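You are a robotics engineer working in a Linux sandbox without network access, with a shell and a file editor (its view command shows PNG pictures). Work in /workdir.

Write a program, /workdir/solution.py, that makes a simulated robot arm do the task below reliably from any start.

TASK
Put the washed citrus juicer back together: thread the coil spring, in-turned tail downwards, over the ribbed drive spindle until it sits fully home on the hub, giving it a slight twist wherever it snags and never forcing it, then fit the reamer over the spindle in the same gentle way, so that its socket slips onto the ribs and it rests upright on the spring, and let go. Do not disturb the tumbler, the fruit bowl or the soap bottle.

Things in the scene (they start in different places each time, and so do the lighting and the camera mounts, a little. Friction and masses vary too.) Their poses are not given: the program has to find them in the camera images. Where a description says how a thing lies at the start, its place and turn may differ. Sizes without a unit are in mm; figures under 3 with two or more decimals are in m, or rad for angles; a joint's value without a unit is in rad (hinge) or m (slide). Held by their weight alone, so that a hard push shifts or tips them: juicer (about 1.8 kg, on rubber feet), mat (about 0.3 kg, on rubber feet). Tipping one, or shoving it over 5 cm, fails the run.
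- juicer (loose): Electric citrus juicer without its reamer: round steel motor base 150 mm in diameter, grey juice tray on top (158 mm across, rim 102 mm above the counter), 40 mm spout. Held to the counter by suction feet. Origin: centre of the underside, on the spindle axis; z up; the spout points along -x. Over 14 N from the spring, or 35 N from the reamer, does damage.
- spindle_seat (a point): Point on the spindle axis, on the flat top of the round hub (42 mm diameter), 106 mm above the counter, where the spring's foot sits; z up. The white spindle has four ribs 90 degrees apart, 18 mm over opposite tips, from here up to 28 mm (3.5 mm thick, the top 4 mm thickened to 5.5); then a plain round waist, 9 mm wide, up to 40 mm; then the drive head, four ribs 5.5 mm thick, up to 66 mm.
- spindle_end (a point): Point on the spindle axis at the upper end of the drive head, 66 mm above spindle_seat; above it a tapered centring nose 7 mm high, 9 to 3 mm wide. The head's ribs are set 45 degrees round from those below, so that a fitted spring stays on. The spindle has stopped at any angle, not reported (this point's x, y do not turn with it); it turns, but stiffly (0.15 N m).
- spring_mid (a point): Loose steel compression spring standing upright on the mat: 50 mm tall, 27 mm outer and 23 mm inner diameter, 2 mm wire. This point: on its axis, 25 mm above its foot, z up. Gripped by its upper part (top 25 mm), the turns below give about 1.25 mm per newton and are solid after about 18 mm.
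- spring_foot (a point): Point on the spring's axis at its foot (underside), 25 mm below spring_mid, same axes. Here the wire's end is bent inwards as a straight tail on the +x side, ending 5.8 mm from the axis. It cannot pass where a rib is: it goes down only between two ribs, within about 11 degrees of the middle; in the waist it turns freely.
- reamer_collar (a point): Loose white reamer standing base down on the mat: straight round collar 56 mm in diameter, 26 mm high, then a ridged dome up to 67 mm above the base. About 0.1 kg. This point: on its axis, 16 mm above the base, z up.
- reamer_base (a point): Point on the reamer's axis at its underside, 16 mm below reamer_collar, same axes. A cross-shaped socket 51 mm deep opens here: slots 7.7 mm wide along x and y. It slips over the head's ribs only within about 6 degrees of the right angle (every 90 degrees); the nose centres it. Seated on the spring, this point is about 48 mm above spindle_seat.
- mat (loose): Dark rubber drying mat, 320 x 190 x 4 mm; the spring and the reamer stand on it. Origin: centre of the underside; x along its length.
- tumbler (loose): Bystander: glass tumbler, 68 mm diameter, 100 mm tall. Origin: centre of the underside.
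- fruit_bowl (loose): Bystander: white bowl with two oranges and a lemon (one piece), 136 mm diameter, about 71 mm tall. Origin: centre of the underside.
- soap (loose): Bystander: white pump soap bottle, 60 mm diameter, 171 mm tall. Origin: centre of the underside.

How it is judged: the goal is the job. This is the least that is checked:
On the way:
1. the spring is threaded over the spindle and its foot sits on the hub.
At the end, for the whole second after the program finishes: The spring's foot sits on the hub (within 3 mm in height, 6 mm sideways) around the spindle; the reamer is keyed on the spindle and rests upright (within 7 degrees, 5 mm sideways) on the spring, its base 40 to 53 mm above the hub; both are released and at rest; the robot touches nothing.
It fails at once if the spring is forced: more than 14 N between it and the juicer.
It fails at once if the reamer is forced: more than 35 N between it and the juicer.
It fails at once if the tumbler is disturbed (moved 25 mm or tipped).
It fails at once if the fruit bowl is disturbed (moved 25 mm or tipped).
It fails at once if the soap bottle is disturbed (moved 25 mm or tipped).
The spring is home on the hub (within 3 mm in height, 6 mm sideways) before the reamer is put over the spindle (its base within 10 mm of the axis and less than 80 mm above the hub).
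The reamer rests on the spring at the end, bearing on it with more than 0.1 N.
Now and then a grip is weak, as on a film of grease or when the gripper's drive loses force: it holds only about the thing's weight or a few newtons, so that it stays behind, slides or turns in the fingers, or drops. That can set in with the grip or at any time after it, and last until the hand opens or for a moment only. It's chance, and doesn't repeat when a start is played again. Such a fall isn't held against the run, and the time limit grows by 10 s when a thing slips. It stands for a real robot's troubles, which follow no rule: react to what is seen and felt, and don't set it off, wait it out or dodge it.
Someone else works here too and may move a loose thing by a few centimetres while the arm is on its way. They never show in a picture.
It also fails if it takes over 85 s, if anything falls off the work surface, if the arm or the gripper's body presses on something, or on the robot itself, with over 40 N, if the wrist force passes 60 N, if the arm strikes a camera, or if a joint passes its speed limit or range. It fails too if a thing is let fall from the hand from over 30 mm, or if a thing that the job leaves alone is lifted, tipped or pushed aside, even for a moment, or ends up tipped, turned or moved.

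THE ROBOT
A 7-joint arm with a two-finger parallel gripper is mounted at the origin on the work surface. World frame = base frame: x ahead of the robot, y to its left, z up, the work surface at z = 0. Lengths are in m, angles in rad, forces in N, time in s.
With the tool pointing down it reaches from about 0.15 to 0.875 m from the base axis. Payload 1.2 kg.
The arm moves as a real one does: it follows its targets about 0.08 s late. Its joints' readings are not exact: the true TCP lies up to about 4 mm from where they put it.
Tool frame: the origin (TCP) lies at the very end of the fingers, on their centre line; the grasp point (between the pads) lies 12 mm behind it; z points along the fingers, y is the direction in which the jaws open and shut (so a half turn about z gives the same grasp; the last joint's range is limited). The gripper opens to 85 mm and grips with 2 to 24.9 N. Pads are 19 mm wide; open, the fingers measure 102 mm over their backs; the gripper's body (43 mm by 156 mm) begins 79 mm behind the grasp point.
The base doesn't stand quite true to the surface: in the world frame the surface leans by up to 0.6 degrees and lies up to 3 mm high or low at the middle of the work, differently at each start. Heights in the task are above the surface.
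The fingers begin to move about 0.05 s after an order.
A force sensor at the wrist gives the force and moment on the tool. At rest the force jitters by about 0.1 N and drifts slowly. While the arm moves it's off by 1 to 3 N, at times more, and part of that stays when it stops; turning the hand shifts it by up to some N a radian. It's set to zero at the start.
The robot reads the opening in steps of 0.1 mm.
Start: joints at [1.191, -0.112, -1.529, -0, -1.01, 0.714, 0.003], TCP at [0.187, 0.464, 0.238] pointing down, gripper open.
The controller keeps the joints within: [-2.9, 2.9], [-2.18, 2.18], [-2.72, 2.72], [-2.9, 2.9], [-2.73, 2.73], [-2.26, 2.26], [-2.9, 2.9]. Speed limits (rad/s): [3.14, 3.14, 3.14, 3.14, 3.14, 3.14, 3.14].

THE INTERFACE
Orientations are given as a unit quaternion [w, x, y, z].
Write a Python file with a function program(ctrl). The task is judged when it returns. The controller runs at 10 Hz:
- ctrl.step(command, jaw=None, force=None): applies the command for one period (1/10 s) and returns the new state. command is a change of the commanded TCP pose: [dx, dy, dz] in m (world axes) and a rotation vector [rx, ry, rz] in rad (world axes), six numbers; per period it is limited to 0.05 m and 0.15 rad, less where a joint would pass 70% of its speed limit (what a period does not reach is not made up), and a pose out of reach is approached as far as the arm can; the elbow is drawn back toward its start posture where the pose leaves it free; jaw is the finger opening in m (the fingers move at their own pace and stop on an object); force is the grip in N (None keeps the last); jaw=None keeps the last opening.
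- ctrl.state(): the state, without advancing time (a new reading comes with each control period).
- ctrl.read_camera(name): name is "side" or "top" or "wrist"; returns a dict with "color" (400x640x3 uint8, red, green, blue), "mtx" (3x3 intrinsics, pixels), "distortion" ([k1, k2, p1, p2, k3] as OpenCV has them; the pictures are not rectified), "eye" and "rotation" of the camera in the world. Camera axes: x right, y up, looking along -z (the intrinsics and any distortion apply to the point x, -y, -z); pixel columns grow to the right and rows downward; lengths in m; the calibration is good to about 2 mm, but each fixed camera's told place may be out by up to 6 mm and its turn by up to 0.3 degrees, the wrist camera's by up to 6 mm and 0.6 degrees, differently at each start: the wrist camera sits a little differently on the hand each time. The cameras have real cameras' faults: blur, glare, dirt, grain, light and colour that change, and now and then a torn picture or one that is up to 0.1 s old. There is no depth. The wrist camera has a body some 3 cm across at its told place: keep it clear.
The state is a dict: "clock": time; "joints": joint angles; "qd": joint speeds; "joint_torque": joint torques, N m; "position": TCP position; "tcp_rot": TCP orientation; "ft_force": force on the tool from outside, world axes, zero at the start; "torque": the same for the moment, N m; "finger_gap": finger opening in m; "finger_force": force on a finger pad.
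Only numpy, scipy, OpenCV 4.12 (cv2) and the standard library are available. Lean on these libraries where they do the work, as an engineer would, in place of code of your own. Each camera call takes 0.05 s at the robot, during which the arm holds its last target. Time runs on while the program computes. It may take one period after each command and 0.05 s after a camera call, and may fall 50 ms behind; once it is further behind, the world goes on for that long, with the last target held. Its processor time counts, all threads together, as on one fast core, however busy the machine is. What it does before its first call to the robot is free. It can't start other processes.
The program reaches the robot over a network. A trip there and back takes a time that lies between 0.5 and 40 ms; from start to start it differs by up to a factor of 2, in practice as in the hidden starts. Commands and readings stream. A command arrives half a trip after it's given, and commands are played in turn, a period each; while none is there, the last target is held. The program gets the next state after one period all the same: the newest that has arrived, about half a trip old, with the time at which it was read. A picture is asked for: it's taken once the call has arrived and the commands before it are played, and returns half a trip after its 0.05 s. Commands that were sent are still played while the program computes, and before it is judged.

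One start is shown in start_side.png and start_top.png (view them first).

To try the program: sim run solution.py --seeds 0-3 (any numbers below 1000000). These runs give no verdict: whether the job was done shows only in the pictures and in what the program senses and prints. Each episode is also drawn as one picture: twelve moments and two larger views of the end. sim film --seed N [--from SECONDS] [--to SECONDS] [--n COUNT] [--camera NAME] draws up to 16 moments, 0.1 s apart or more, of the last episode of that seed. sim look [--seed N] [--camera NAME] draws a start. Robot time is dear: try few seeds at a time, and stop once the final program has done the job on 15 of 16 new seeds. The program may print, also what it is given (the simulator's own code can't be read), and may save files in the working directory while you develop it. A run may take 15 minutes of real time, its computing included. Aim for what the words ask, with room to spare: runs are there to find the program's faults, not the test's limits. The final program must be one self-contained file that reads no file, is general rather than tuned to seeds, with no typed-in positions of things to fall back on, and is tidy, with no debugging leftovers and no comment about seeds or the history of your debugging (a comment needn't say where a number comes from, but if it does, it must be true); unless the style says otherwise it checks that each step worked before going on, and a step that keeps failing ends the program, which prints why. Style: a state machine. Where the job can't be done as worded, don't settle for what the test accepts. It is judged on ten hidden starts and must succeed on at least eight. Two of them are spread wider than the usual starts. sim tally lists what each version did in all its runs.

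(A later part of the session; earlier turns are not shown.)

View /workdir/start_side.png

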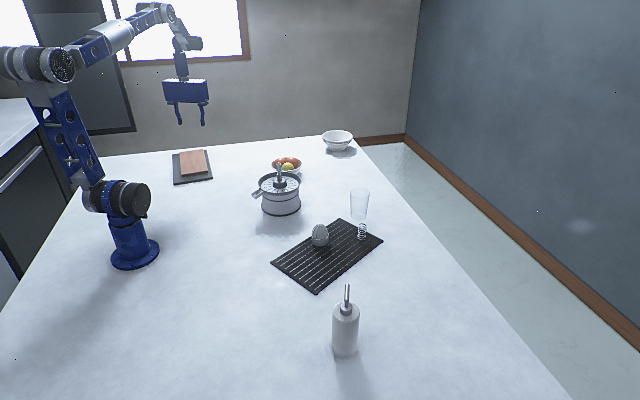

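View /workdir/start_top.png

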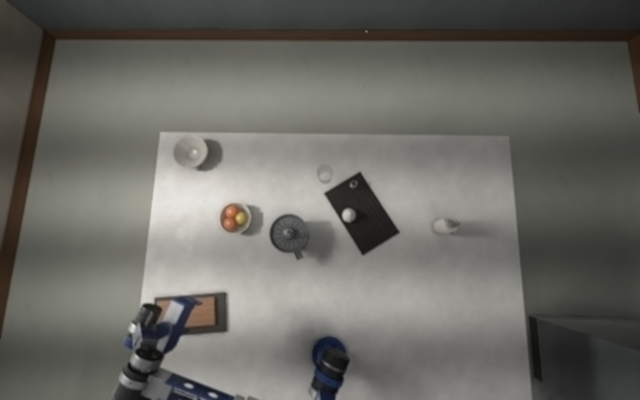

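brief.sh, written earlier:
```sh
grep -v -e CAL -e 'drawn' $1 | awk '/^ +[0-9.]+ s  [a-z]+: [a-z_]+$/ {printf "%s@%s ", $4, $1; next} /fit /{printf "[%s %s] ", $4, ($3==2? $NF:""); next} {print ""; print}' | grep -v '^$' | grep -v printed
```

```bash
cd /workdir && cat -n solution.py | sed -n 1,480p
```

```bash
cd /workdir && cat -n solution.py | sed -n '481,$p'; cat rec.py brief.sh fC.py
```

```text
     1	"""Put the citrus juicer back together: the spring over the spindle, then the reamer on top.
     2	
     3	The top camera gives the rough places of the juicer and the mat. The dark slots in the juice tray
     4	then serve as a target to calibrate the wrist camera, which does all the fine measuring. Each part is
     5	lowered over the spindle by feel and twisted under a light load wherever it snags, while the wrist
     6	camera watches for a juicer that is moved and for a part that slips in the fingers.
     7	
     8	Lengths are in m, angles in rad, forces in N. Places are in the work frame: the world frame, levelled
     9	to the counter. A part's place is that of the centre of its underside.
    10	"""
    11	import copy
    12	import itertools
    13	from collections import Counter
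    14	from dataclasses import dataclass
    15	
    16	import cv2
    17	import numpy as np
    18	from scipy import optimize
    19	from scipy.spatial.transform import Rotation
    20	
    21	cv2.setNumThreads(1)
    22	
    23	UP = np.array([0.0, 0.0, 1.0])
    24	
    25	MAT_SIZE, MAT_TOP = np.array([0.320, 0.190]), 0.004
    26	RIM_RADIUS, RIM_HEIGHT = 0.079, 0.102
    27	SLOTS, SLOT_RADIUS, SLOT_LENGTH, SLOT_WIDTH, SLOT_HEIGHT = 16, 0.045, 0.026, 0.0028, 0.0885
    28	SEAT_HEIGHT = 0.106
    29	LOWER_RIBS_TOP, HEAD_TOP, NOSE_TOP = 0.028, 0.066, 0.073  # above the seat
    30	
    31	OPEN = 0.085
    32	CAMERA = np.array([-0.083, -0.019, 0.0])  # the wrist camera's sideways place in the tool frame
    33	PADS = np.array([0.0, 0.0, -0.010])       # what a slipping part turns about, in the tool frame
    34	TRAVEL = 0.205                            # height that clears everything on the counter
    35	YAW_RANGE = 2.2                           # of the hand, either way from the arm's own heading
    36	
    37	TOUCH, PRESS = 1.2, 3.5                   # loads on a part: just felt, and kept up while twisting
    38	TWIST_TORQUE = 0.06                       # N m, to back off from
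    39	GLIMPSED, SEEN = 0.19, 0.28               # silhouette scores: worth a closer look, and surely there
    40	TRIES, VISITS = 4, 15                     # per part: of one setback, and of one state
    41	
    42	
    43	# ---------------------------------------------------------------- geometry
    44	
    45	def turn(axis, angle):
    46	    return Rotation.from_euler(axis, angle).as_matrix()
    47	
    48	
    49	def matrix(quat):
    50	    return Rotation.from_quat(quat, scalar_first=True).as_matrix()
    51	
    52	
    53	def hand(yaw, lean=0.0):
    54	    """Tool pointing down, its camera toward `yaw`, tilted so that a part leaning in it stands upright."""
    55	    return turn("z", yaw) @ np.diag([-1.0, 1.0, -1.0]) @ turn("y", -lean)
    56	
    57	
    58	def span(half, cell):
    59	    n = round(half / cell)
    60	    return np.arange(-n, n + 1) * cell
    61	
    62	
    63	def grid(xs, ys, z=0.0):
    64	    x, y = np.meshgrid(xs, ys, indexing="ij")
    65	    return np.dstack([x, y, np.full_like(x, z)])
    66	
    67	
    68	def circle(radius, z, n=48):
    69	    angles = np.arange(n) * 2 * np.pi / n
    70	    return np.c_[radius * np.cos(angles), radius * np.sin(angles), np.full(n, z)]
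    71	
    72	
    73	def at_height(point, z):
    74	    return np.array([point[0], point[1], z])
    75	
    76	
    77	def azimuth(point):
    78	    return np.arctan2(point[1], point[0])
    79	
    80	
    81	def unit(vectors):
    82	    return vectors / np.linalg.norm(vectors, axis=-1, keepdims=True)
    83	
    84	
    85	def apart(a, b):
    86	    """Horizontal distance."""
    87	    return np.linalg.norm((a - b)[..., :2], axis=-1)
    88	
    89	
    90	# ---------------------------------------------------------------- the parts
    91	
    92	def hoop(radius, z, weight=1.0, near_side=False, n=48):
    93	    """Marks on a circular edge. A row holds point, edge direction, weight and 'only the near side shows'."""
    94	    return np.c_[circle(radius, z, n), np.cross(UP, circle(1.0, 0.0, n)), np.full((n, 2), [weight, near_side])]
    95	
    96	
    97	def star(radius, z, slope, weight, n=36):
    98	    """Marks on edges that run outward from the axis."""
    99	    return np.c_[circle(radius, z, n), circle(1.0, -slope, n), np.full((n, 2), [weight, False])]
   100	
   101	
   102	def rib_ends():
   103	    """Marks round the tops of the drive head's four ribs."""
   104	    rib = [[0.009, y, 0, 0, 1, 0] for y in span(0.002, 0.001)]
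   105	    rib += [[x, y, 0, 1, 0, 0] for x in (0.005, 0.006, 0.007, 0.008) for y in (-0.00275, 0.00275)]
   106	    ribs = np.vstack([np.reshape(rib, (-1, 3)) @ turn("z", k * np.pi / 2) for k in range(4)]).reshape(-1, 6)
   107	    return np.c_[ribs, np.full((len(ribs), 2), [1.0, False])]
   108	
   109	
   110	def revolved(*profile):
   111	    return np.vstack([circle(radius, z) for radius, z in profile])
   112	
   113	
   114	@dataclass(eq=False)
   115	class Shape:
   116	    """An upright, round thing as the cameras see it."""
   117	    body: np.ndarray         # points whose hull is its silhouette
   118	    contrast: float          # step in log brightness that counts as a clear edge
   119	    bore: np.ndarray = None  # rim of a hole that shows from above
   120	
   121	
   122	@dataclass(eq=False)
   123	class Part:
   124	    name: str
   125	    shape: Shape
   126	    marks: np.ndarray   # its edges as seen in the hand; negative weights mark where there must be none
   127	    height: float
   128	    gap: float          # finger opening when it is held
   129	    opening: float      # finger opening to go round it
   130	    grip_height: float  # of the fingertips above its underside
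   131	    grip_force: float
   132	    snags: tuple        # heights above the seat where it can catch on the ribs, highest first
   133	    home: float         # height above the seat where it ends up
   134	    feed: float         # descent per period where it may touch
   135	    twist: float        # turn per period at a snag
   136	    limit: float        # load to back off from
   137	    give: float         # m per N, of part and arm together
   138	
   139	
   140	SPRING = Part(
   141	    "spring", Shape(revolved((0.0135, 0.001), (0.0135, 0.049)), 0.3, bore=circle(0.0115, 0.049)),
   142	    marks=np.vstack([hoop(0.0133, 0.049), hoop(0.0115, 0.049), hoop(0.0133, 0.001, 1.0, True),
   143	                     hoop(0.0133, 0.056, -0.4), hoop(0.0115, 0.056, -0.4), hoop(0.0133, -0.005, -0.5, True)]),
   144	    height=0.050, gap=0.0255, opening=0.050, grip_height=0.029, grip_force=14.0,
   145	    snags=(HEAD_TOP, LOWER_RIBS_TOP), home=0.0, feed=0.002, twist=0.05, limit=6.5, give=0.0015)
   146	REAMER = Part(
   147	    "reamer", Shape(revolved((0.028, 0.0), (0.028, 0.026), (0.0248, 0.036), (0.0209, 0.046), (0.0162, 0.054),
   148	                             (0.0115, 0.061), (0.002, 0.067)), 0.3),
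   149	    marks=np.vstack([hoop(0.0277, 0.0, 1.5, True), hoop(0.0275, 0.026, 1.5, True),
   150	                     star(0.004, 0.0655, 0.5, 0.6), star(0.007, 0.064, 0.7, 0.6)]),
   151	    height=0.067, gap=0.055, opening=OPEN, grip_height=0.009, grip_force=20.0,
   152	    snags=(HEAD_TOP,), home=0.048, feed=0.001, twist=0.036, limit=12.0, give=0.0004)
   153	TUMBLER = Shape(revolved((0.030, 0.0), (0.034, 0.100)), 0.08)
   154	SOAP = Shape(revolved((0.030, 0.0), (0.030, 0.120)), 0.08)
   155	
   156	
   157	# ---------------------------------------------------------------- pictures
   158	
   159	def read(image, pixels):
   160	    pixels = pixels.astype(np.float32)
   161	    return cv2.remap(image, pixels[..., 0], pixels[..., 1], cv2.INTER_LINEAR, borderMode=cv2.BORDER_REPLICATE)
   162	
   163	
   164	class View:
   165	    """A picture and the pose (in OpenCV's axes) of the camera that took it."""
   166	
   167	    def __init__(self, shot):
   168	        self.color = shot["color"]
   169	        self.gray = cv2.cvtColor(self.color, cv2.COLOR_RGB2GRAY).astype(np.float32)
   170	        self.mtx, self.distortion = np.array(shot["mtx"], float), shot["distortion"]
   171	        self.eye = np.array(shot["eye"], float)
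   172	        self.rot = matrix(shot["rotation"]) @ np.diag([1.0, -1.0, -1.0])
   173	        self.logs = {}
   174	
   175	    def changed(self, mount=np.zeros(6), rot=np.eye(3), shift=0.0):
   176	        """The view with the camera's mount corrected (in its own axes), then put in another frame."""
   177	        view = copy.copy(self)
   178	        view.eye = rot @ (self.eye + self.rot @ mount[:3]) + shift
   179	        view.rot = rot @ self.rot @ Rotation.from_rotvec(mount[3:]).as_matrix()
   180	        return view
   181	
   182	    def project(self, points):
   183	        """Pixels of an array of points (cv2.projectPoints also builds a Jacobian, too slow for whole grids)."""
   184	        p = (points - self.eye) @ self.rot
   185	        xy = p[..., :2] / np.maximum(p[..., 2:], 1e-3)
   186	        r2 = np.minimum(xy[..., :1] ** 2 + xy[..., 1:] ** 2, 2.0)
   187	        k1, k2, _, _, k3 = self.distortion
   188	        return xy * (1 + r2 * (k1 + r2 * (k2 + r2 * k3))) * self.mtx.diagonal()[:2] + self.mtx[:2, 2]
   189	
   190	    def in_front(self, points, z):
   191	        """Where the lines of sight to the points pass the height z."""
   192	        return self.eye + (points - self.eye) * (z - self.eye[2]) / (points[..., 2:] - self.eye[2])
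   193	
   194	    def sample(self, points, image=None):
   195	        return read(self.gray if image is None else image, self.project(points))
   196	
   197	    def log(self, blur):
   198	        if blur not in self.logs:
   199	            self.logs[blur] = np.log(cv2.GaussianBlur(self.gray, (0, 0), blur) + 20)
   200	        return self.logs[blur]
   201	
   202	
   203	def best_point(score, points):
   204	    _, best, _, (j, i) = cv2.minMaxLoc(score)
   205	    return best, points[i, j]
   206	
   207	
   208	def peak(score):
   209	    """Height of a map's highest point and its place from the map's middle, to a fraction of a cell."""
   210	    _, best, _, (j, i) = cv2.minMaxLoc(score)
   211	    place = np.array([i, j]) - (np.array(score.shape) - 1) / 2
   212	    if 0 < i < score.shape[0] - 1 and 0 < j < score.shape[1] - 1:
   213	        for axis, (a, b) in enumerate((score[[i - 1, i + 1], j], score[i, [j - 1, j + 1]])):
   214	            place[axis] += 0.5 * (a - b) / min(a + b - 2 * best, -1e-9)
   215	    return best, place
   216	
   217	
   218	def workspace(cell, z):
   219	    return grid(np.arange(0.2, 0.91, cell), span(0.6, cell), z)
   220	
   221	
   222	def find_mat(view, points, angles):
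   223	    """Score, centre and angle of the best dark rectangle of the mat's size on a grid of points."""
   224	    cell = points[1, 0, 0] - points[0, 0, 0]
   225	    value = view.sample(points, view.color).max(axis=2)
   226	    small = cv2.resize(value, None, fx=0.25, fy=0.25, interpolation=cv2.INTER_AREA)
   227	    counter = cv2.morphologyEx(small, cv2.MORPH_CLOSE, np.ones((round(0.095 / cell),) * 2))
   228	    counter = cv2.resize(cv2.GaussianBlur(counter, (0, 0), 2), value.shape[::-1]).astype(np.float32)
   229	    dark = np.clip(1 - value / (counter + 1), 0, 1)
   230	    offsets = grid(span(0.21, cell), span(0.21, cell))
   231	    found = []
   232	    for angle in angles:
   233	        outside = beyond_mat(offsets, 0.0, angle)
   234	        inner = outside < 0
   235	        border, outer = inner & (outside > -0.015), ~inner & (outside < 0.015)
   236	        kernel = 0.5 * inner / inner.sum() + 0.5 * border / border.sum() - outer / outer.sum()
   237	        found.append((*best_point(cv2.filter2D(dark, -1, kernel), points), angle))
   238	    return max(found, key=lambda f: f[0])
   239	
   240	
   241	def beyond_mat(points, centre, angle):
   242	    """How far points lie outside the mat (negative: inside)."""
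   243	    return (np.abs((points - centre) @ turn("z", angle))[..., :2] - MAT_SIZE / 2).max(axis=-1)
   244	
   245	
   246	def find_juicer(view):
   247	    """Score and rough place of the tray: a round edge with spokes inside it."""
   248	    cell = 0.003
   249	    points = workspace(cell, RIM_HEIGHT)
   250	    log = np.log(view.sample(points) + 10)
   251	    gradient = (cv2.Sobel(log, -1, 0, 1) + 1j * cv2.Sobel(log, -1, 1, 0)) / 8
   252	    lines = (gradient / (np.abs(gradient) + 0.01)) ** 2
   253	    offsets = grid(span(0.09, cell), span(0.09, cell)) @ [1, 1j, 0]
   254	    ring = np.abs(np.abs(offsets) - RIM_RADIUS) < 0.004
   255	    spokes = np.abs(np.abs(offsets) - SLOT_RADIUS) < SLOT_LENGTH / 2
   256	    kernel = (ring / ring.sum() - spokes / spokes.sum()) * np.exp(2j * np.angle(offsets))
   257	    return best_point(cv2.filter2D(lines.real, -1, kernel.real) + cv2.filter2D(lines.imag, -1, kernel.imag), points)
   258	
   259	
   260	def find_slots(view, near):
   261	    """Rough centre of the tray's ring of slots, and the angle and middle pixel of each slot in plain sight."""
   262	    cell = 0.001
   263	    points = at_height(near, SLOT_HEIGHT) + grid(span(0.13, cell), span(0.13, cell))
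   264	    log = cv2.GaussianBlur(np.log(view.sample(points) + 10), (0, 0), 0.8)
   265	    lines = np.minimum(cv2.morphologyEx(log, cv2.MORPH_BLACKHAT, np.ones((7, 7))), 0.3)
   266	    offsets = grid(span(0.06, cell), span(0.06, cell)) @ [1, 1j, 0]
   267	    wave = (np.abs(np.abs(offsets) - SLOT_RADIUS) < SLOT_LENGTH / 2) * np.exp(1j * SLOTS * np.angle(offsets))
   268	    response = cv2.filter2D(lines, -1, wave.real) + 1j * cv2.filter2D(lines, -1, wave.imag)
   269	    _, _, _, (j, i) = cv2.minMaxLoc(np.abs(response))
   270	    centre, phase = points[i, j], np.angle(response[i, j]) / SLOTS
   271	
   272	    cell = 0.0005
   273	    shape = np.abs(grid(span(SLOT_LENGTH / 2 + 0.003, cell), span(0.0035, cell)))
   274	    template = (shape[..., 0] > SLOT_LENGTH / 2) | (shape[..., 1] > SLOT_WIDTH / 2)
   275	    template = cv2.GaussianBlur(template.astype(np.float32), (0, 0), 1.2)
   276	    patch = grid(SLOT_RADIUS + span(SLOT_LENGTH / 2 + 0.007, cell), span(0.0065, cell))
   277	    angles, pixels = [], []
   278	    for angle in phase + np.arange(SLOTS) * 2 * np.pi / SLOTS:
   279	        rot = turn("z", angle)
   280	        log = np.log(view.sample(centre + patch @ rot.T) + 10)
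   281	        score, place = peak(cv2.matchTemplate(log, template, cv2.TM_CCOEFF_NORMED))
   282	        if score > 0.75:
   283	            angles.append(angle)
   284	            pixels.append(view.project(centre + rot @ [SLOT_RADIUS + place[0] * cell, place[1] * cell, 0]))
   285	    return centre, np.array(angles), np.array(pixels)
   286	
   287	
   288	def slot_errors(view, angles, pixels, centre, phase, tilt=np.eye(3)):
   289	    pitch = 2 * np.pi / SLOTS
   290	    angles = phase + np.round((angles - phase) / pitch) * pitch
   291	    model = SLOT_RADIUS * np.c_[np.cos(angles), np.sin(angles), np.zeros_like(angles)]
   292	    return (view.project(centre + model @ tilt.T) - pixels).ravel()
   293	
   294	
   295	def robust_fit(errors, start):
   296	    return optimize.least_squares(errors, start, loss="soft_l1", f_scale=0.3, x_scale=0.001, max_nfev=20)
   297	
   298	
   299	def find_seat(view, near):
   300	    """The spindle's seat, or None if too few slots are seen."""
   301	    centre, angles, pixels = find_slots(view, near)
   302	    if len(angles) < 4:
   303	        return None
   304	    fit = robust_fit(lambda x: np.append(slot_errors(view, angles, pixels, x[:3], x[3]), 800 * (x[2] - SLOT_HEIGHT)),
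   305	                     np.r_[centre, angles[0]])
   306	    return fit.x[:3] + UP * (SEAT_HEIGHT - SLOT_HEIGHT) if np.median(np.abs(fit.fun)) < 1.5 else None
   307	
   308	
   309	def find_head(views, near):
   310	    """Score and pixel of the middle of the drive head's top in each view."""
   311	    marks = rib_ends()
   312	    shifts = grid(span(0.0035, 0.0005), span(0.0035, 0.0005)).reshape(-1, 3)
   313	    rot = max((turn("z", angle) for angle in np.radians(np.arange(0, 90, 5))),
   314	              key=lambda rot: sum(marks_score(view, marks, near, shifts, 1.0, rot).max() for view in views))
   315	    shifts = grid(span(0.0035, 0.00015), span(0.0035, 0.00015)).reshape(-1, 3)
   316	    scores = [marks_score(view, marks, near, shifts, 1.0, rot) for view in views]
   317	    return [(score.max(), view.project(near + shifts[score.argmax()])) for view, score in zip(views, scores)]
   318	
   319	
   320	def fit_mount(sightings, centre):
   321	    """Camera mount error, tray centre, tray tilt and pixel error from (view, angles, pixels) of the slots.
   322	
   323	    The slots give a first fit. The drive head, sought where that fit puts it, then pins down the tilt.
   324	    """
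   325	    def tilt(x):
   326	        return Rotation.from_rotvec([x[9], x[10], 0]).as_matrix()
   327	
   328	    def head(x):
   329	        return x[6:9] + tilt(x)[:, 2] * (SEAT_HEIGHT + HEAD_TOP - SLOT_HEIGHT)
   330	
   331	    def errors(x, heads):
   332	        found = [70 * x[:3], 35 * x[3:6], 25 * x[9:11]]
   333	        for (view, angles, pixels), (score, pixel) in zip(sightings, heads):
   334	            view = view.changed(x[:6])
   335	            found.append(slot_errors(view, angles, pixels, x[6:9], x[11], tilt(x)))
   336	            if score > 0.3:
   337	                found.append(2.5 * (view.project(head(x)) - pixel))
   338	        return np.concatenate(found)
   339	
   340	    start = np.r_[np.zeros(6), centre, 0, 0, sightings[0][1][0]]
   341	    first = robust_fit(lambda x: errors(x, [(0, None)] * len(sightings)), start).x
   342	    heads = find_head([view.changed(first[:6]) for view, _, _ in sightings], head(first))
   343	    fit = robust_fit(lambda x: errors(x, heads), first)
   344	    return fit.x[:6], fit.x[6:9], tilt(fit.x), np.percentile(np.abs(fit.fun), 80)
   345	
   346	
   347	def fingertip_depths(view, gap):
   348	    """Where along the tool's z the blue fingers seem to end, in a view given in the tool frame."""
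   349	    zs = span(0.010, 0.00025)
   350	    depths = []
   351	    for side in (-1, 1):
   352	        points = np.array([[[-0.009, side * (gap / 2 + y), z] for y in (0.0045, 0.0053, 0.0061)] for z in zs])
   353	        red, _, blue = view.sample(points, view.color).mean(axis=1).T
   354	        drop = np.convolve((blue - red) / (blue + red + 10), -np.sign(span(10, 1)) / 10, "valid")
   355	        if drop.min() < -0.06:
   356	            depths.append(zs[10 + drop.argmin()])
   357	    return depths
   358	
   359	
   360	def outline(view, points, n):
   361	    """Evenly spaced points on a convex body's silhouette, and its direction at each in the picture."""
   362	    pixels = view.project(points)
   363	    hull = cv2.convexHull(pixels.astype(np.float32), returnPoints=False).ravel()
   364	    hull = np.append(hull, hull[0])
   365	    length = np.r_[0, np.cumsum(np.linalg.norm(np.diff(pixels[hull], axis=0), axis=1))]
   366	    even = np.linspace(0, length[-1], n, endpoint=False)
   367	    edge = np.column_stack([np.interp(even, length, points[hull, k]) for k in range(3)])
   368	    pixels = view.project(edge)
   369	    return edge, unit(np.roll(pixels, -1, axis=0) - np.roll(pixels, 1, axis=0))
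   370	
   371	
   372	def edge_steps(view, points, directions, shifts, reach, contrast):
   373	    """Brightness steps (-1 to 1) across and along edges, for each shift of the edges' points."""
   374	    pixels, log = view.project(points + shifts[:, None]), view.log(reach / 2)
   375	    return [np.tanh((read(log, pixels + step) - read(log, pixels - step)) / contrast)
   376	            for step in (reach * directions[:, ::-1] * [1, -1], reach * directions)]
   377	
   378	
   379	def silhouette_score(view, shape, base, shifts, reach):
   380	    """For each shift, how well the outline shows (up to 1). Each short stretch may be light or dark."""
   381	    edges = [outline(view, base + shape.body, 72)]
   382	    if shape.bore is not None:
   383	        edges.append(outline(view, base + shape.bore, 36))
   384	    across, along = edge_steps(view, *map(np.vstack, zip(*edges)), shifts, reach, shape.contrast)
   385	    return np.abs(across.reshape(len(shifts), -1, 6).mean(axis=2)).mean(axis=1) - np.abs(along).mean(axis=1)
   386	
   387	
   388	def marks_score(view, marks, base, shifts, reach=1.3, rot=np.eye(3)):
   389	    """For each shift, how well the marked edges show, against any background (about 0.4 if they do)."""
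   390	    facing = unit(marks[:, :2]) @ unit(((view.eye - base) @ rot)[:2]) > 0.2
   391	    marks = marks[facing | (marks[:, 7] == 0)]
   392	    points, weights = base + marks[:, :3] @ rot.T, marks[:, 6]
   393	    directions = unit(view.project(points + 0.001 * marks[:, 3:6] @ rot.T) - view.project(points))
   394	    across, along = edge_steps(view, points, directions, shifts, reach, 0.15)
   395	    return (np.abs(across) - np.abs(along)) @ weights / weights.clip(0).sum()
   396	
   397	
   398	# Stages of a search: half width, half height, cell, and the edges' reach in pixels.
   399	WIDE = [(0.046, 0, 0.002, 2.0), (0.005, 0, 0.001, 1.5), (0.0015, 0, 0.00025, 1.2)]
   400	STEREO = [(0.002, 0.008, 0.001, 1.5), (0.00075, 0.0015, 0.00025, 1.2)]
   401	TILE, TILE_PITCH = [(0.048, 0, 0.004, 1.8), (0.004, 0, 0.002, 1.3)], 0.1
   402	
   403	
   404	def fit_shape(views, shape, base, stages, allowed=None):
   405	    """Score and place of an upright shape near `base`, among the places that `allowed` lets through."""
   406	    for half, half_z, cell, reach in stages:
   407	        shifts = np.stack(np.meshgrid(span(half, cell), span(half, cell), span(half_z, cell)), -1).reshape(-1, 3)
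   408	        score = np.mean([silhouette_score(view, shape, base, shifts, reach) for view in views], axis=0)
   409	        if allowed:
   410	            score *= allowed(base + shifts)
   411	        base = base + shifts[score.argmax()]
   412	    return score.max(), base
   413	
   414	
   415	def scan(views, shape, tiles, allowed=None):
   416	    """Score and place of an upright shape anywhere on a grid of tiles."""
   417	    return max((fit_shape(views, shape, tile, TILE, allowed) for tile in tiles.reshape(-1, 3)), key=lambda f: f[0])
   418	
   419	
   420	def spot_on_mat(view, mat, angle):
   421	    """Score and place of each part: the reamer is the brightest patch, the spring has edges across the grooves."""
   422	    cell = 0.0015
   423	    points = mat + grid(*(span(size / 2 - 0.008, cell) for size in MAT_SIZE)) @ turn("z", angle).T
   424	    log = view.sample(points, view.log(0.8))
   425	    _, dome = best_point(cv2.GaussianBlur(log, (0, 0), 0.015 / cell), points)
   426	    edges = np.minimum(np.abs(cv2.Sobel(log, -1, 0, 1)) / 8, 0.1) * (apart(points, dome) > 0.048)
   427	    _, coil = best_point(cv2.GaussianBlur(edges, (0, 0), 0.009 / cell, borderType=cv2.BORDER_CONSTANT), points)
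   428	    spots = {}
   429	    for part, seen in ((SPRING, coil), (REAMER, dome)):
   430	        middle = view.in_front(seen, MAT_TOP + part.height / 2)
   431	        spots[part] = fit_shape([view], part.shape, at_height(middle, MAT_TOP), WIDE)
   432	    return spots
   433	
   434	
   435	def find_slip(view, part, tip, lean, swings):
   436	    """The part's new (tip, lean) if a view in the tool frame shows that it has slid or turned, else None."""
   437	    slides = span(0.024, 0.0005)
   438	    bases = [PADS + turn("y", swing) @ (tip - PADS) for swing in swings]
   439	    score = np.array([marks_score(view, part.marks, base, np.outer(slides, UP), rot=turn("y", lean + swing) @ hand(0.0))
   440	                      for base, swing in zip(bases, swings)])
   441	    unmoved = score[np.abs(swings) < 0.08][:, np.abs(slides) < 0.003].max()
   442	    i, j = np.unravel_index(score.argmax(), score.shape)
   443	    if score[i, j] < max(unmoved + 0.08, 0.24):
   444	        return None
   445	    return bases[i] + UP * slides[j], lean + swings[i]
   446	
   447	
   448	# ---------------------------------------------------------------- the robot
   449	
   450	class Robot:
   451	    """Steers `tip`, a point fixed in the tool frame, to the target `pos`, `yaw` in the work frame."""
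   452	
   453	    def __init__(self, ctrl):
   454	        self.ctrl, self.state = ctrl, ctrl.state()
   455	        self.mount, self.level, self.shift = np.zeros(6), np.eye(3), np.zeros(3)
   456	        self.tip, self.lean = np.zeros(3), 0.0
   457	        self.sent_pos, self.sent_rot = self.tcp, self.rot
   458	        self.misses, self.bias = [], np.zeros(6)
   459	        self.pos, self.yaw = self.tcp, azimuth(-self.rot[:, 0])
   460	        told = self.snap().changed(rot=self.rot.T, shift=-self.rot.T @ self.tcp)
   461	        self.camera = told.eye, told.rot
   462	
   463	    @property
   464	    def rot(self):
   465	        return self.level @ matrix(self.state["tcp_rot"])
   466	
   467	    @property
   468	    def tcp(self):
   469	        return self.level @ self.state["position"] + self.shift
   470	
   471	    @property
   472	    def where(self):
   473	        return self.tcp + self.rot @ self.tip
   474	
   475	    @property
   476	    def load(self):
   477	        return self.state["ft_force"][2]
   478	
   479	    @property
   480	    def torque(self):
```

```text
   481	        return self.state["torque"][2]
   482	
   483	    @property
   484	    def gap(self):
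   485	        return self.state["finger_gap"]
   486	
   487	    def set_frame(self, mount, level, shift):
   488	        self.pos = level @ self.level.T @ (self.pos - self.shift) + shift
   489	        self.mount, self.level, self.shift = mount, level, shift
   490	
   491	    def set_tip(self, tip):
   492	        """Steer another point from now on, without moving."""
   493	        self.pos = self.pos + hand(self.yaw, self.lean) @ (tip - self.tip)
   494	        self.tip = tip
   495	
   496	    def step(self, **jaw):
   497	        rot = hand(self.yaw, self.lean)
   498	        pos = self.level.T @ (self.pos - rot @ self.tip - self.shift) - self.bias[:3]
   499	        rot = self.level.T @ rot @ Rotation.from_rotvec(-self.bias[3:]).as_matrix()
   500	        command = np.r_[pos - self.sent_pos, Rotation.from_matrix(rot @ self.sent_rot.T).as_rotvec()]
   501	        self.state = self.ctrl.step(command, **jaw)
   502	        self.sent_pos, self.sent_rot = pos, rot
   503	
   504	    def wait(self, periods, **jaw):
   505	        for _ in range(periods):
   506	            self.step(**jaw)
   507	
   508	    def move(self, pos, yaw=None, lean=None, speed=0.3, stop=None, **jaw):
   509	        """Move smoothly in a straight line. Returns False if `stop()` cut the move short."""
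   510	        start = np.r_[self.pos, self.yaw, self.lean]
   511	        change = np.r_[pos, self.yaw if yaw is None else yaw, self.lean if lean is None else lean] - start
   512	        distance, angle = np.linalg.norm(change[:3]), np.hypot(change[3], 2 * change[4])
   513	        periods = int(np.ceil(10 * max(1.5 * distance / speed, 1.5 * angle / 1.35, np.sqrt(6 * distance), 0.1)))
   514	        for u in np.arange(1, periods + 1) / periods:
   515	            now = start + change * u * u * (3 - 2 * u)
   516	            self.pos, self.yaw, self.lean = now[:3], now[3], now[4]
   517	            self.step(**jaw)
   518	            if stop and stop():
   519	                return False
   520	        return True
   521	
   522	    def travel(self, pos, yaw, **how):
   523	        """Rise clear of everything, then move."""
   524	        if self.pos[2] < TRAVEL - 0.005 and not self.move(at_height(self.pos, TRAVEL), **how):
   525	            return False
   526	        return self.move(pos, yaw, **how)
   527	
   528	    def settle(self):
   529	        """Come to rest in free space, and learn by how much the summed commands differ from the readings."""
   530	        self.wait(2)
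   531	        for _ in range(5):
   532	            before = self.tcp
   533	            self.step()
   534	            if np.linalg.norm(self.tcp - before) < 0.0004:
   535	                break
   536	        twist = Rotation.from_matrix(self.sent_rot.T @ matrix(self.state["tcp_rot"])).as_rotvec()
   537	        self.misses.append(np.r_[self.state["position"] - self.sent_pos, twist])
   538	        self.bias = np.median(self.misses[-7:], axis=0)
   539	
   540	    def snap(self, name="wrist"):
   541	        mount = self.mount if name == "wrist" else np.zeros(6)
   542	        return View(self.ctrl.read_camera(name)).changed(mount, self.level, self.shift)
   543	
   544	    def look(self):
   545	        self.settle()
   546	        return self.snap()
   547	
   548	    def in_hand(self, view):
   549	        """A wrist view in the tool frame."""
   550	        view = copy.copy(view)
   551	        view.eye, view.rot = self.camera
   552	        return view.changed(self.mount)
   553	
   554	
   555	# ---------------------------------------------------------------- the job
   556	
   557	class Failure(Exception):
   558	    pass
   559	
   560	
   561	class Job:
   562	    """The state machine. Each state is a method that returns the next one."""
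   563	
   564	    def __init__(self, ctrl):
   565	        self.robot = Robot(ctrl)
   566	        self.part = SPRING
   567	        self.seat = self.mat = self.mat_angle = None
   568	        self.places = {}      # where each part stands before it is picked
   569	        self.bystanders = []  # places of those tall enough to be in the hand's way
   570	        self.lost_at = None   # where the hand was when a part went missing
   571	        self.ruled_out = []   # places that the search for it passes over
   572	        self.direction = 1.0  # of twisting
   573	        self.keyed = False    # whether twisting has met a rib's flank at this snag
   574	        self.zero = 0.0       # the force reading with the held part hanging free
   575	        self.slid = False     # whether the part has slid in this grip
   576	        self.setbacks, self.visits = Counter(), Counter()
   577	
   578	    def run(self):
   579	        state = self.survey
   580	        while state:
   581	            self.say(state.__name__)
   582	            self.visits[self.part, state] += 1
   583	            if self.visits[self.part, state] > VISITS:
   584	                raise Failure(f"{self.part.name}: no headway, '{state.__name__}' keeps coming round")
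   585	            state = state()
   586	
   587	    def say(self, text):
   588	        print(f"{self.robot.state['clock']:5.1f} s  {self.part.name}: {text}")
   589	
   590	    def setback(self, why, state):
   591	        """Go on with `state`, unless the same thing has gone wrong too often."""
   592	        self.setbacks[self.part, why] += 1
   593	        if self.setbacks[self.part, why] >= TRIES:
   594	            raise Failure(f"{self.part.name}: {why}, {TRIES} times")
   595	        self.say(why)
   596	        return state
   597	
   598	    def empty_handed(self):
   599	        return abs(self.robot.gap - self.part.gap) > 0.004
   600	
   601	    def height(self):
   602	        """Of the held part above the seat."""
   603	        return self.robot.where[2] - self.seat[2]
   604	
   605	    def at_snag(self):
   606	        return any(-0.008 < self.height() - top < 0.007 for top in self.part.snags)
   607	
   608	    def hold_axis(self):
   609	        """One period, working against the side forces that push the soft arm off the spindle's axis."""
   610	        robot = self.robot
   611	        lead = robot.pos - self.seat + 0.35 * (self.seat - robot.where)
   612	        robot.pos = at_height(self.seat + np.clip(lead, -0.002, 0.002), robot.pos[2])
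   613	        robot.step()
   614	
   615	    def unload(self, load):
   616	        """Rise a little, until no more than about `load` is left."""
   617	        robot = self.robot
   618	        for _ in range(5):
   619	            if robot.load - self.zero < load + 1.0:
   620	                break
   621	            robot.pos = robot.pos + UP * 0.0012
   622	            robot.step()
   623	
   624	    def let_go(self):
   625	        self.robot.wait(4, jaw=self.part.opening)
   626	        self.robot.set_tip(np.zeros(3))
   627	        self.slid = False
   628	
   629	    def watch(self, period):
   630	        """Checks while the part is on the spindle. Returns the state that deals with a trouble, if any."""
   631	        robot, part = self.robot, self.part
   632	        if self.empty_handed():
   633	            return self.setback("it slid out of the fingers", self.regrip)
   634	        if robot.load - self.zero > part.limit:
   635	            return self.setback("it jams", self.back_off)
   636	        if self.slid and self.height() < HEAD_TOP - 0.012:
   637	            return self.regrip
   638	        if period % 4:
   639	            return None
   640	        view = robot.snap()
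   641	        if self.juicer_moved(view) is not None and (seat := self.juicer_moved(robot.snap())) is not None:
   642	            self.seat = seat
   643	            return self.setback("the juicer has moved", self.back_off)
   644	        slip = self.slip(view, swing=0.0) and self.slip(robot.snap(), swing=0.0)
   645	        if not slip:
   646	            return None
   647	        self.say("it slides in the fingers")
   648	        robot.set_tip(slip[0])
   649	        self.slid = True
   650	        if robot.tip[2] < part.grip_height - 0.018:
   651	            return self.setback("it has slid too far", self.regrip)
   652	        return self.twist if self.at_snag() and self.height() > HEAD_TOP - 0.012 else None
   653	
   654	    def juicer_moved(self, view):
   655	        """The seat's new place if the view shows it elsewhere, else None."""
   656	        seat = find_seat(view, self.seat)
   657	        return seat if seat is not None and apart(seat, self.seat) > 0.006 else None
   658	
   659	    def slip(self, view, swing=0.42):
   660	        robot = self.robot
   661	        return find_slip(robot.in_hand(view), self.part, robot.tip, robot.lean, span(swing, 0.035))
   662	
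   663	    def pick_yaw(self, base):
   664	        """The yaw that keeps the hand and its camera most over the mat and away from the other things."""
   665	        body = grid(span(0.022, 0.022), span(0.078, 0.026)).reshape(-1, 3)
   666	        footprint = np.vstack([body, CAMERA + circle(0.02, 0.0, 6)])
   667	        others = [(self.seat, RIM_RADIUS + 0.03)] + [(place, 0.08) for place in self.bystanders]
   668	
   669	        def cost(yaw):
   670	            points = base + footprint @ hand(yaw).T
   671	            overhang = max(0, beyond_mat(points, self.mat, self.mat_angle).max())
   672	            crowding = sum(max(0, room - apart(points, place).min()) for place, room in others)
   673	            return overhang + 3 * crowding + 0.004 * abs(yaw - self.robot.yaw)
   674	
   675	        return min(azimuth(base) + span(2.0, 0.1), key=cost)
   676	
   677	    # States.
   678	
   679	    def survey(self):
   680	        """Find the mat, the juicer and the tall bystanders roughly, with the fixed cameras."""
   681	        top, side = self.robot.snap("top"), self.robot.snap("side")
   682	        mat_score, self.mat, self.mat_angle = find_mat(top, workspace(0.005, MAT_TOP), span(np.pi / 2, 0.07))
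   683	        juicer_score, self.seat = find_juicer(top)
   684	        if mat_score < 0.2 or juicer_score < 0.3:
   685	            self.robot.wait(3)
   686	            return self.setback("the mat or the juicer is not to be seen", self.survey)
   687	        tiles = workspace(TILE_PITCH, 0.0)
   688	        _, tumbler = scan([top, side], TUMBLER, tiles)
   689	        _, soap = scan([top, side], SOAP, tiles, lambda places: apart(places, tumbler) > 0.07)
   690	        self.bystanders = [tumbler, soap]
   691	        return self.calibrate
   692	
   693	    def calibrate(self):
   694	        """See the tray from three sides to find the camera's true mount and the counter's height and tilt."""
   695	        robot, centre = self.robot, self.seat
   696	        heading = azimuth(centre)
   697	        side = 1.0 if robot.yaw > heading - 0.6 else -1.0
   698	        sightings, hand_views = [], []
   699	        for offset, height in ((1.2, 0.25), (0.0, 0.21), (-1.2, 0.21)):
   700	            robot.move(at_height(centre, height), heading + side * offset)
   701	            view = robot.look()
   702	            centre, angles, pixels = find_slots(view, centre)
   703	            if len(angles) < 6:
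   704	                robot.move(turn("z", 0.9) @ robot.pos, heading + 0.9)  # out of the top camera's way
   705	                return self.setback("the tray's slots are not to be seen", self.survey)
   706	            sightings.append((view, angles, pixels))
   707	            hand_views.append(robot.in_hand(view))
   708	        mount, self.seat, tilt, error = fit_mount(sightings, centre)
   709	        if error > 0.8:
   710	            self.seat = centre
   711	            return self.setback("the views of the tray disagree", self.calibrate)
   712	        depths = [depth for view in hand_views for depth in fingertip_depths(view.changed(mount), robot.gap)]
   713	        rise = np.median(depths) if depths else 0.0
   714	        mount[:3] -= hand_views[0].rot.T @ UP * rise
   715	        centre = self.seat + UP * rise
   716	        robot.set_frame(mount, tilt.T, at_height(centre, SLOT_HEIGHT) - tilt.T @ centre)
   717	        self.seat = at_height(centre, SEAT_HEIGHT)
   718	        return self.find
   719	
   720	    def find(self):
   721	        """Look at the whole mat for the parts."""
   722	        robot = self.robot
   723	        robot.travel(at_height(self.mat, 0.26), self.mat_angle, jaw=OPEN)
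   724	        view = robot.look()
   725	        points = self.mat + grid(span(0.25, 0.004), span(0.25, 0.004))
   726	        _, self.mat, self.mat_angle = find_mat(view, points, self.mat_angle + span(0.28, 0.035))
   727	        spots = spot_on_mat(view, self.mat, self.mat_angle)
   728	        self.places = {part: place for part, (_, place) in spots.items()}
   729	        if spots[self.part][0] < SEEN:
   730	            return self.setback("it is not standing on the mat", self.search)
   731	        return self.approach
   732	
   733	    def approach(self):
   734	        """Measure the part from straight above, then again from just over it."""
   735	        robot, part = self.robot, self.part
   736	        base = at_height(self.places[part], MAT_TOP)
   737	        yaw = self.pick_yaw(base)
   738	        over = base - hand(yaw) @ CAMERA
   739	        robot.travel(at_height(over * min(1.0, 0.75 / apart(over, 0.0)), TRAVEL), yaw, jaw=OPEN)
   740	        above = robot.look()
   741	        score, base = fit_shape([above], part.shape, base, WIDE)
   742	        if score < SEEN:
   743	            return self.setback("it is not where it was", self.search)
   744	        robot.move(at_height(base, TRAVEL - 0.01))
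   745	        robot.move(at_height(base, part.height + 0.018))
   746	        close = robot.look()
   747	        _, self.places[part] = fit_shape([close], part.shape, base, WIDE)
   748	        if apart(self.places[part], base) > 0.005:
   749	            return self.setback("it has moved", self.approach)
   750	        _, self.places[part] = fit_shape([above, close], part.shape, base, STEREO)
   751	        return self.grasp
   752	
   753	    def grasp(self):
   754	        """Go down round the part, grip it and see that it comes up with the hand."""
   755	        robot, part, base = self.robot, self.part, self.places[self.part]
   756	        self.lost_at, zero = None, robot.load
   757	        down = base + UP * part.grip_height
   758	        if not robot.move(down, speed=0.1, stop=lambda: robot.load - zero > 6, jaw=part.opening):
   759	            return self.setback("the hand met something on the way down", self.approach)
   760	        score, seen = fit_shape([robot.look()], part.shape, base, WIDE[:2])
   761	        if score > SEEN and apart(seen, base) > 0.008:
   762	            self.places[part] = seen
   763	            return self.setback("it has moved", self.approach)
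   764	        robot.wait(4, jaw=0.0, force=part.grip_force)
< truncated lines 285-287 >
   768	        robot.set_tip(robot.rot.T @ (base - robot.tcp) * [1, 0, 1])
   769	        shifted = self.slip(robot.snap(), swing=0.0)
   770	        if shifted:
   771	            robot.set_tip(shifted[0])
   772	        standing = robot.pos
   773	        robot.move(standing + UP * 0.010)
   774	        slipped = self.slip(robot.look(), swing=0.0) or self.empty_handed()
   775	        if slipped or robot.state["finger_force"] < 0.9 * part.grip_force:
   776	            robot.move(standing, speed=0.03)
   777	            robot.wait(1)
   778	            self.let_go()
   779	            return self.setback("the grip is weak", self.approach)
   780	        return self.carry
   781	
   782	    def carry(self):
   783	        """Bring the part over the spindle, with room left for twisting."""
   784	        robot, heading = self.robot, azimuth(self.seat)
   785	        self.direction = 1.0 if robot.yaw < heading else -1.0
   786	        if not robot.travel(at_height(self.seat, TRAVEL), heading - 1.2 * self.direction, stop=self.empty_handed):
   787	            return self.setback("it fell", self.search)
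   788	        return self.align
   789	
   790	    def align(self):
   791	        """Measure the spindle and the part in the hand, and put one just over the other."""
   792	        robot = self.robot
   793	        view = robot.look()
   794	        if self.empty_handed():
   795	            return self.setback("it fell", self.search)
   796	        seat = find_seat(view, self.seat)
   797	        if seat is None:
   798	            robot.move(at_height(self.seat, TRAVEL + 0.02), robot.yaw + 0.3 * self.direction)
   799	            return self.setback("the tray is not to be seen", self.align)
   800	        moved, self.seat = apart(seat, robot.where) > 0.010, seat
   801	        slip = self.slip(view)
   802	        if slip:
   803	            robot.set_tip(slip[0])
   804	            robot.move(at_height(seat, TRAVEL), lean=slip[1])
   805	            return self.setback("it has shifted in the fingers", self.align)
   806	        if moved:
   807	            robot.move(at_height(seat, TRAVEL))
   808	            return self.setback("the juicer has moved", self.align)
   809	        robot.move(seat + UP * (NOSE_TOP + 0.005), speed=0.06)
   810	        robot.settle()
   811	        self.zero, self.keyed = robot.load, False
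   812	        return self.thread
   813	
   814	    def thread(self):
   815	        """Lower the part until it snags or is home."""
   816	        robot, part = self.robot, self.part
   817	        load = 0.0
   818	        for period in itertools.count(1):
   819	            trouble = self.watch(period)
   820	            if trouble:
   821	                return trouble
   822	            last_load, load, height = load, robot.load - self.zero, self.height()
   823	            touching = load > 2 * TOUCH or min(load, last_load) > TOUCH
   824	            if touching and height < part.home + 0.006:
   825	                return self.release
   826	            if touching and self.at_snag() and not self.keyed:
   827	                return self.twist
   828	            if height < part.home - 0.009:
   829	                return self.setback("it does not come to rest", self.regrip)
   830	            clear = not self.at_snag() and height > part.home + 0.007
   831	            if clear:
   832	                self.zero += 0.15 * np.clip(load, -TOUCH, TOUCH) * (load < 2 * TOUCH)
   833	                self.keyed = False
   834	            robot.pos = at_height(self.seat, robot.pos[2] - (0.002 if clear and not touching else part.feed))
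   835	            robot.step()
   836	
   837	    def twist(self):
   838	        """Turn the snagged part under a light load until the load falls away.
   839	
   840	        A part that slides in the fingers takes no load worth the name. It is turned through a whole
   841	        rib spacing while the hand creeps down, and then stops turning by itself where it has dropped in.
   842	        """
   843	        robot, part = self.robot, self.part
   844	        zero_torque, level = robot.torque, min(robot.load - self.zero, PRESS)
   845	        lowest = robot.pos[2] - (0.008 if self.slid else 0.002)
   846	        for period in range(1, round(1.85 / part.twist)):
   847	            trouble = self.watch(period)
   848	            if trouble and trouble != self.twist:
   849	                return trouble
   850	            load, torque = robot.load - self.zero, robot.torque - zero_torque
   851	            freed = load < 0.45 * level if level > TOUCH else not self.slid
   852	            if freed:
   853	                return self.thread
   854	            if torque * self.direction < -TWIST_TORQUE:
   855	                robot.move(robot.pos, robot.yaw - 0.12 * self.direction)
   856	                self.keyed = True
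   857	                return self.setback("it turns against a rib", self.thread)
   858	            if (robot.yaw - azimuth(self.seat)) * self.direction > YAW_RANGE:
   859	                self.direction *= -1
   860	                return self.twist
   861	            level += 0.3 * (min(load, PRESS) - level)
   862	            rise = max(0.3 * part.give * (load - PRESS), -0.0002)
   863	            robot.pos = at_height(robot.pos, max(lowest, robot.pos[2] + rise))
   864	            robot.yaw += part.twist * self.direction
   865	            self.hold_axis()
   866	        self.direction *= -1
   867	        if level < TOUCH:
   868	            return self.setback("it takes no load", self.thread)
   869	        if part is REAMER and not self.setbacks[part, "twisting does not free it"]:
   870	            return self.setback("twisting does not free it", self.centre)
   871	        return self.setback("twisting does not free it", self.regrip)
   872	
   873	    def centre(self):
   874	        """Circle the reamer round the spindle's nose: the middle of its play is the true axis."""
   875	        robot = self.robot
   876	        self.unload(0.0)
   877	        middle, path = at_height(self.seat, robot.pos[2]), []
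   878	        for offset in np.vstack([circle(0.0045, 0.0, 16)] * 2)[:20]:
   879	            robot.pos = middle + offset
   880	            robot.step()
   881	            path.append(robot.where)
   882	        self.seat = at_height(np.mean(path[-16:], axis=0), self.seat[2])
   883	        robot.move(at_height(self.seat, robot.pos[2]), speed=0.02)
   884	        return self.thread
   885	
   886	    def back_off(self):
   887	        """Take the load off, and leave the spindle altogether if the part is not caught on it yet."""
   888	        robot = self.robot
   889	        if self.height() > HEAD_TOP - 0.020:
   890	            robot.move(at_height(robot.pos, TRAVEL - 0.01), speed=0.1)
   891	            robot.move(at_height(self.seat, TRAVEL - 0.01), azimuth(self.seat) - 1.2 * self.direction)
   892	            return self.align
   893	        robot.move(at_height(self.seat, robot.where[2] + 0.004))
   894	        robot.wait(3)
   895	        seat = find_seat(robot.snap(), self.seat)
   896	        if seat is not None:
   897	            self.seat = seat
   898	            robot.move(at_height(seat, robot.pos[2]))
   899	            robot.wait(2)
   900	        return self.thread
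   901	
   902	    def put_back(self):
   903	        """Stand the part on the mat again, to pick it up afresh."""
   904	        robot, base = self.robot, self.places[self.part]
   905	        if not robot.travel(at_height(base, TRAVEL), self.pick_yaw(base), stop=self.empty_handed):
   906	            return self.setback("it fell", self.search)
   907	        robot.move(base + UP * 0.012, speed=0.2)
   908	        robot.settle()
   909	        zero = robot.load
   910	        robot.move(base - UP * 0.006, speed=0.02, stop=lambda: robot.load - zero > 2 * TOUCH)
   911	        self.let_go()
   912	        return self.approach
   913	
   914	    def regrip(self):
   915	        """Let the part rest on the spindle between loose fingers, and grip it afresh where it lies."""
   916	        robot, part = self.robot, self.part
   917	        if self.height() > HEAD_TOP - 0.010 and not self.empty_handed():
   918	            return self.put_back  # on top of the head it would topple
   919	        rests = [top for top in part.snags[1:] if top < self.height() + 0.012] + [part.home]
   920	        self.unload(TOUCH)
   921	        robot.wait(3, jaw=part.gap + 0.008)
   922	        robot.set_tip(UP * part.grip_height)
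   923	        for rest in rests:
   924	            robot.move(self.seat + UP * (rest + 0.002), lean=0.0, speed=0.1)
   925	            robot.wait(1)
   926	            robot.wait(3, jaw=0.0, force=part.grip_force)
   927	            if not self.empty_handed():
   928	                robot.move(robot.pos + UP * 0.004)
   929	                robot.wait(3)
   930	                self.zero, self.slid = robot.load, False
   931	                return self.thread
   932	            robot.wait(3, jaw=part.gap + 0.008)
   933	        return self.setback("it fell", self.search)
   934	
   935	    def release(self):
   936	        """Unload the part, let go, and rise clear."""
   937	        robot, part = self.robot, self.part
   938	        trouble = self.watch(0)
   939	        if trouble:
   940	            return trouble
   941	        self.unload(TOUCH)
   942	        self.let_go()
   943	        clear = max(TRAVEL, self.seat[2] + part.home + part.height + 0.015)
   944	        robot.move(at_height(self.seat, clear), lean=0.0, speed=0.15)
   945	        if part is REAMER:
   946	            return self.inspect
   947	        self.part = REAMER
   948	        return self.approach
   949	
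   950	    def inspect(self):
   951	        """See that the reamer has stayed down on the spring."""
   952	        robot = self.robot
   953	        view = robot.look()
   954	        seat = find_seat(view, self.seat)
   955	        self.seat = self.seat if seat is None else seat
   956	        heights = np.arange(0.035, 0.080, 0.0005)
   957	        score = marks_score(view, REAMER.marks, self.seat, np.outer(heights, UP))
   958	        if score.max() < 0.2 or abs(heights[score.argmax()] - REAMER.home) > 0.008:
   959	            robot.move(robot.pos + UP * 0.005, robot.yaw - 0.5 * self.direction)
   960	            return self.setback("it is not to be seen in its place", self.inspect)
   961	        self.say("the juicer is together")
   962	        return None
   963	
   964	    def search(self):
   965	        """Look round the place where the part was lost, for it standing on the counter or the mat."""
   966	        robot, part = self.robot, self.part
   967	        self.let_go()
   968	        if self.lost_at is None:
   969	            self.lost_at, self.ruled_out = at_height(robot.pos, MAT_TOP), list(self.bystanders)
   970	        robot.travel(at_height(self.lost_at, 0.26), robot.yaw, lean=0.0, jaw=OPEN)
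   971	        view = robot.look()
   972	        fingertips = view.project(robot.tcp)[1]
   973	
   974	        def in_the_open(places):
   975	            middles = places + UP * part.height / 2
   976	            column, row = view.project(middles).T
   977	            clear = (column > 20) & (column < view.gray.shape[1] - 20) & (row > 15) & (row < fingertips - 35)
   978	            color = view.sample(middles[None], view.color)[0]
   979	            clear &= color.min(axis=1) > 0.45 * color.max(axis=1)  # not a fruit
   980	            for z in (0.0, RIM_HEIGHT / 2, RIM_HEIGHT):
   981	                clear &= apart(view.in_front(places, z), self.seat) > RIM_RADIUS
   982	            for other in self.ruled_out:
   983	                clear &= apart(places, other) > 0.04
   984	            return clear
   985	
   986	        tiles = self.lost_at + grid(span(0.3, TILE_PITCH), span(0.3, TILE_PITCH))
   987	        score, place = scan([view], part.shape, tiles, in_the_open)
   988	        if score < GLIMPSED:
   989	            yaws = azimuth(self.lost_at) + np.array([-2.0, -0.7, 0.7, 2.0])
   990	            robot.move(robot.pos, yaws[(np.abs(yaws - robot.yaw).argmin() + 1) % len(yaws)])
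   991	            return self.setback("it is not standing anywhere in sight", self.search)
   992	        self.places[part] = place
   993	        self.ruled_out.append(place)
   994	        return self.approach
   995	
   996	
   997	def program(ctrl):
   998	    try:
   999	        Job(ctrl).run()
  1000	    except Failure as failure:
  1001	        print(f"Giving up. {failure}")

_program = program
_sf = Robot.set_frame
def _set_frame(self, m, l, s):
    print('CAL', m.tolist(), l.tolist(), s.tolist()); _sf(self, m, l, s)
Robot.set_frame = _set_frame
_fp = fit_shape
def fit_shape(views, part, base, stages, *a, **k):
    r = _fp(views, part, base, stages, *a, **k); stages is TILE or print('      fit', 'x', len(views), round(float(r[0]), 2), (r[1] * 1000).round(1)); return r
_fs = find_slip
def find_slip(view, part, tip, *a):
    r = _fs(view, part, tip, *a)
    if r: print('      slip', ((r[0] - tip) * 1000).round(1), round(np.degrees(r[1])))
    return r
FAULT = None
_say = Job.say
NOW = {'text': 'init'}
def say(self, t):
    NOW.update(job=self, text=t, t=self.robot.state['clock']); _say(self, t)
Job.say = say
def program(ctrl):
    import pickle, time, os
    class Rec:
        def __init__(s): s.log=[]; s.shots=[]; s.last=ctrl.state()
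        def step(s,c,**k):
            if FAULT: k = FAULT(s, k)
            st=ctrl.step(c,**k); j=NOW['job']; r=j.robot
            s.log.append((np.array(c),k,st,NOW['text'],r.level@st['position']+r.shift+r.rot@r.tip-j.seat,r.pos-j.seat,r.yaw)); s.last=st; return st
        def state(s): return ctrl.state()
        def read_camera(s,n):
            c=ctrl.read_camera(n); s.shots.append(('%d %s %.1f %s'%(len(s.shots),n,s.last['clock'],NOW['text']),c,s.last)); return c
    r=Rec(); name='d/r_%d_%d.pkl'%(time.time(),os.getpid()); print('REC',name)
    try: _program(r)
    finally: pickle.dump((None,None,r.shots,r.log),open(name,'wb'))
grep -v -e CAL -e 'drawn' $1 | awk '/^ +[0-9.]+ s  [a-z]+: [a-z_]+$/ {printf "%s@%s ", $4, $1; next} /fit /{printf "[%s %s] ", $4, ($3==2? $NF:""); next} {print ""; print}' | grep -v '^$' | grep -v printed

# test rig: spring left behind at the first lift; spring put back once; reamer aimed 2 mm off
_st = {}
def FAULT(rec, k):
    j = NOW['job']
    if NOW['text'] == 'grasp' and j.part is SPRING and j.robot.tip.any() and 'a' not in _st:
        if k.get('jaw'): _st['a'] = 1
        else: return dict(jaw=0.0272)
    return k
_al = Job.align
def align(self):
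    n = _al(self)
    if self.part is REAMER and n == self.thread and 'c' not in _st:
        _st['c'] = 1; print('      true seat', self.seat); self.seat = self.seat + [0.0028, 0.0012, 0]
    return n
Job.align = align
_ce = Job.centre
def centre(self):
    n = _ce(self); print('      felt seat', self.seat); return n
Job.centre = centre
```

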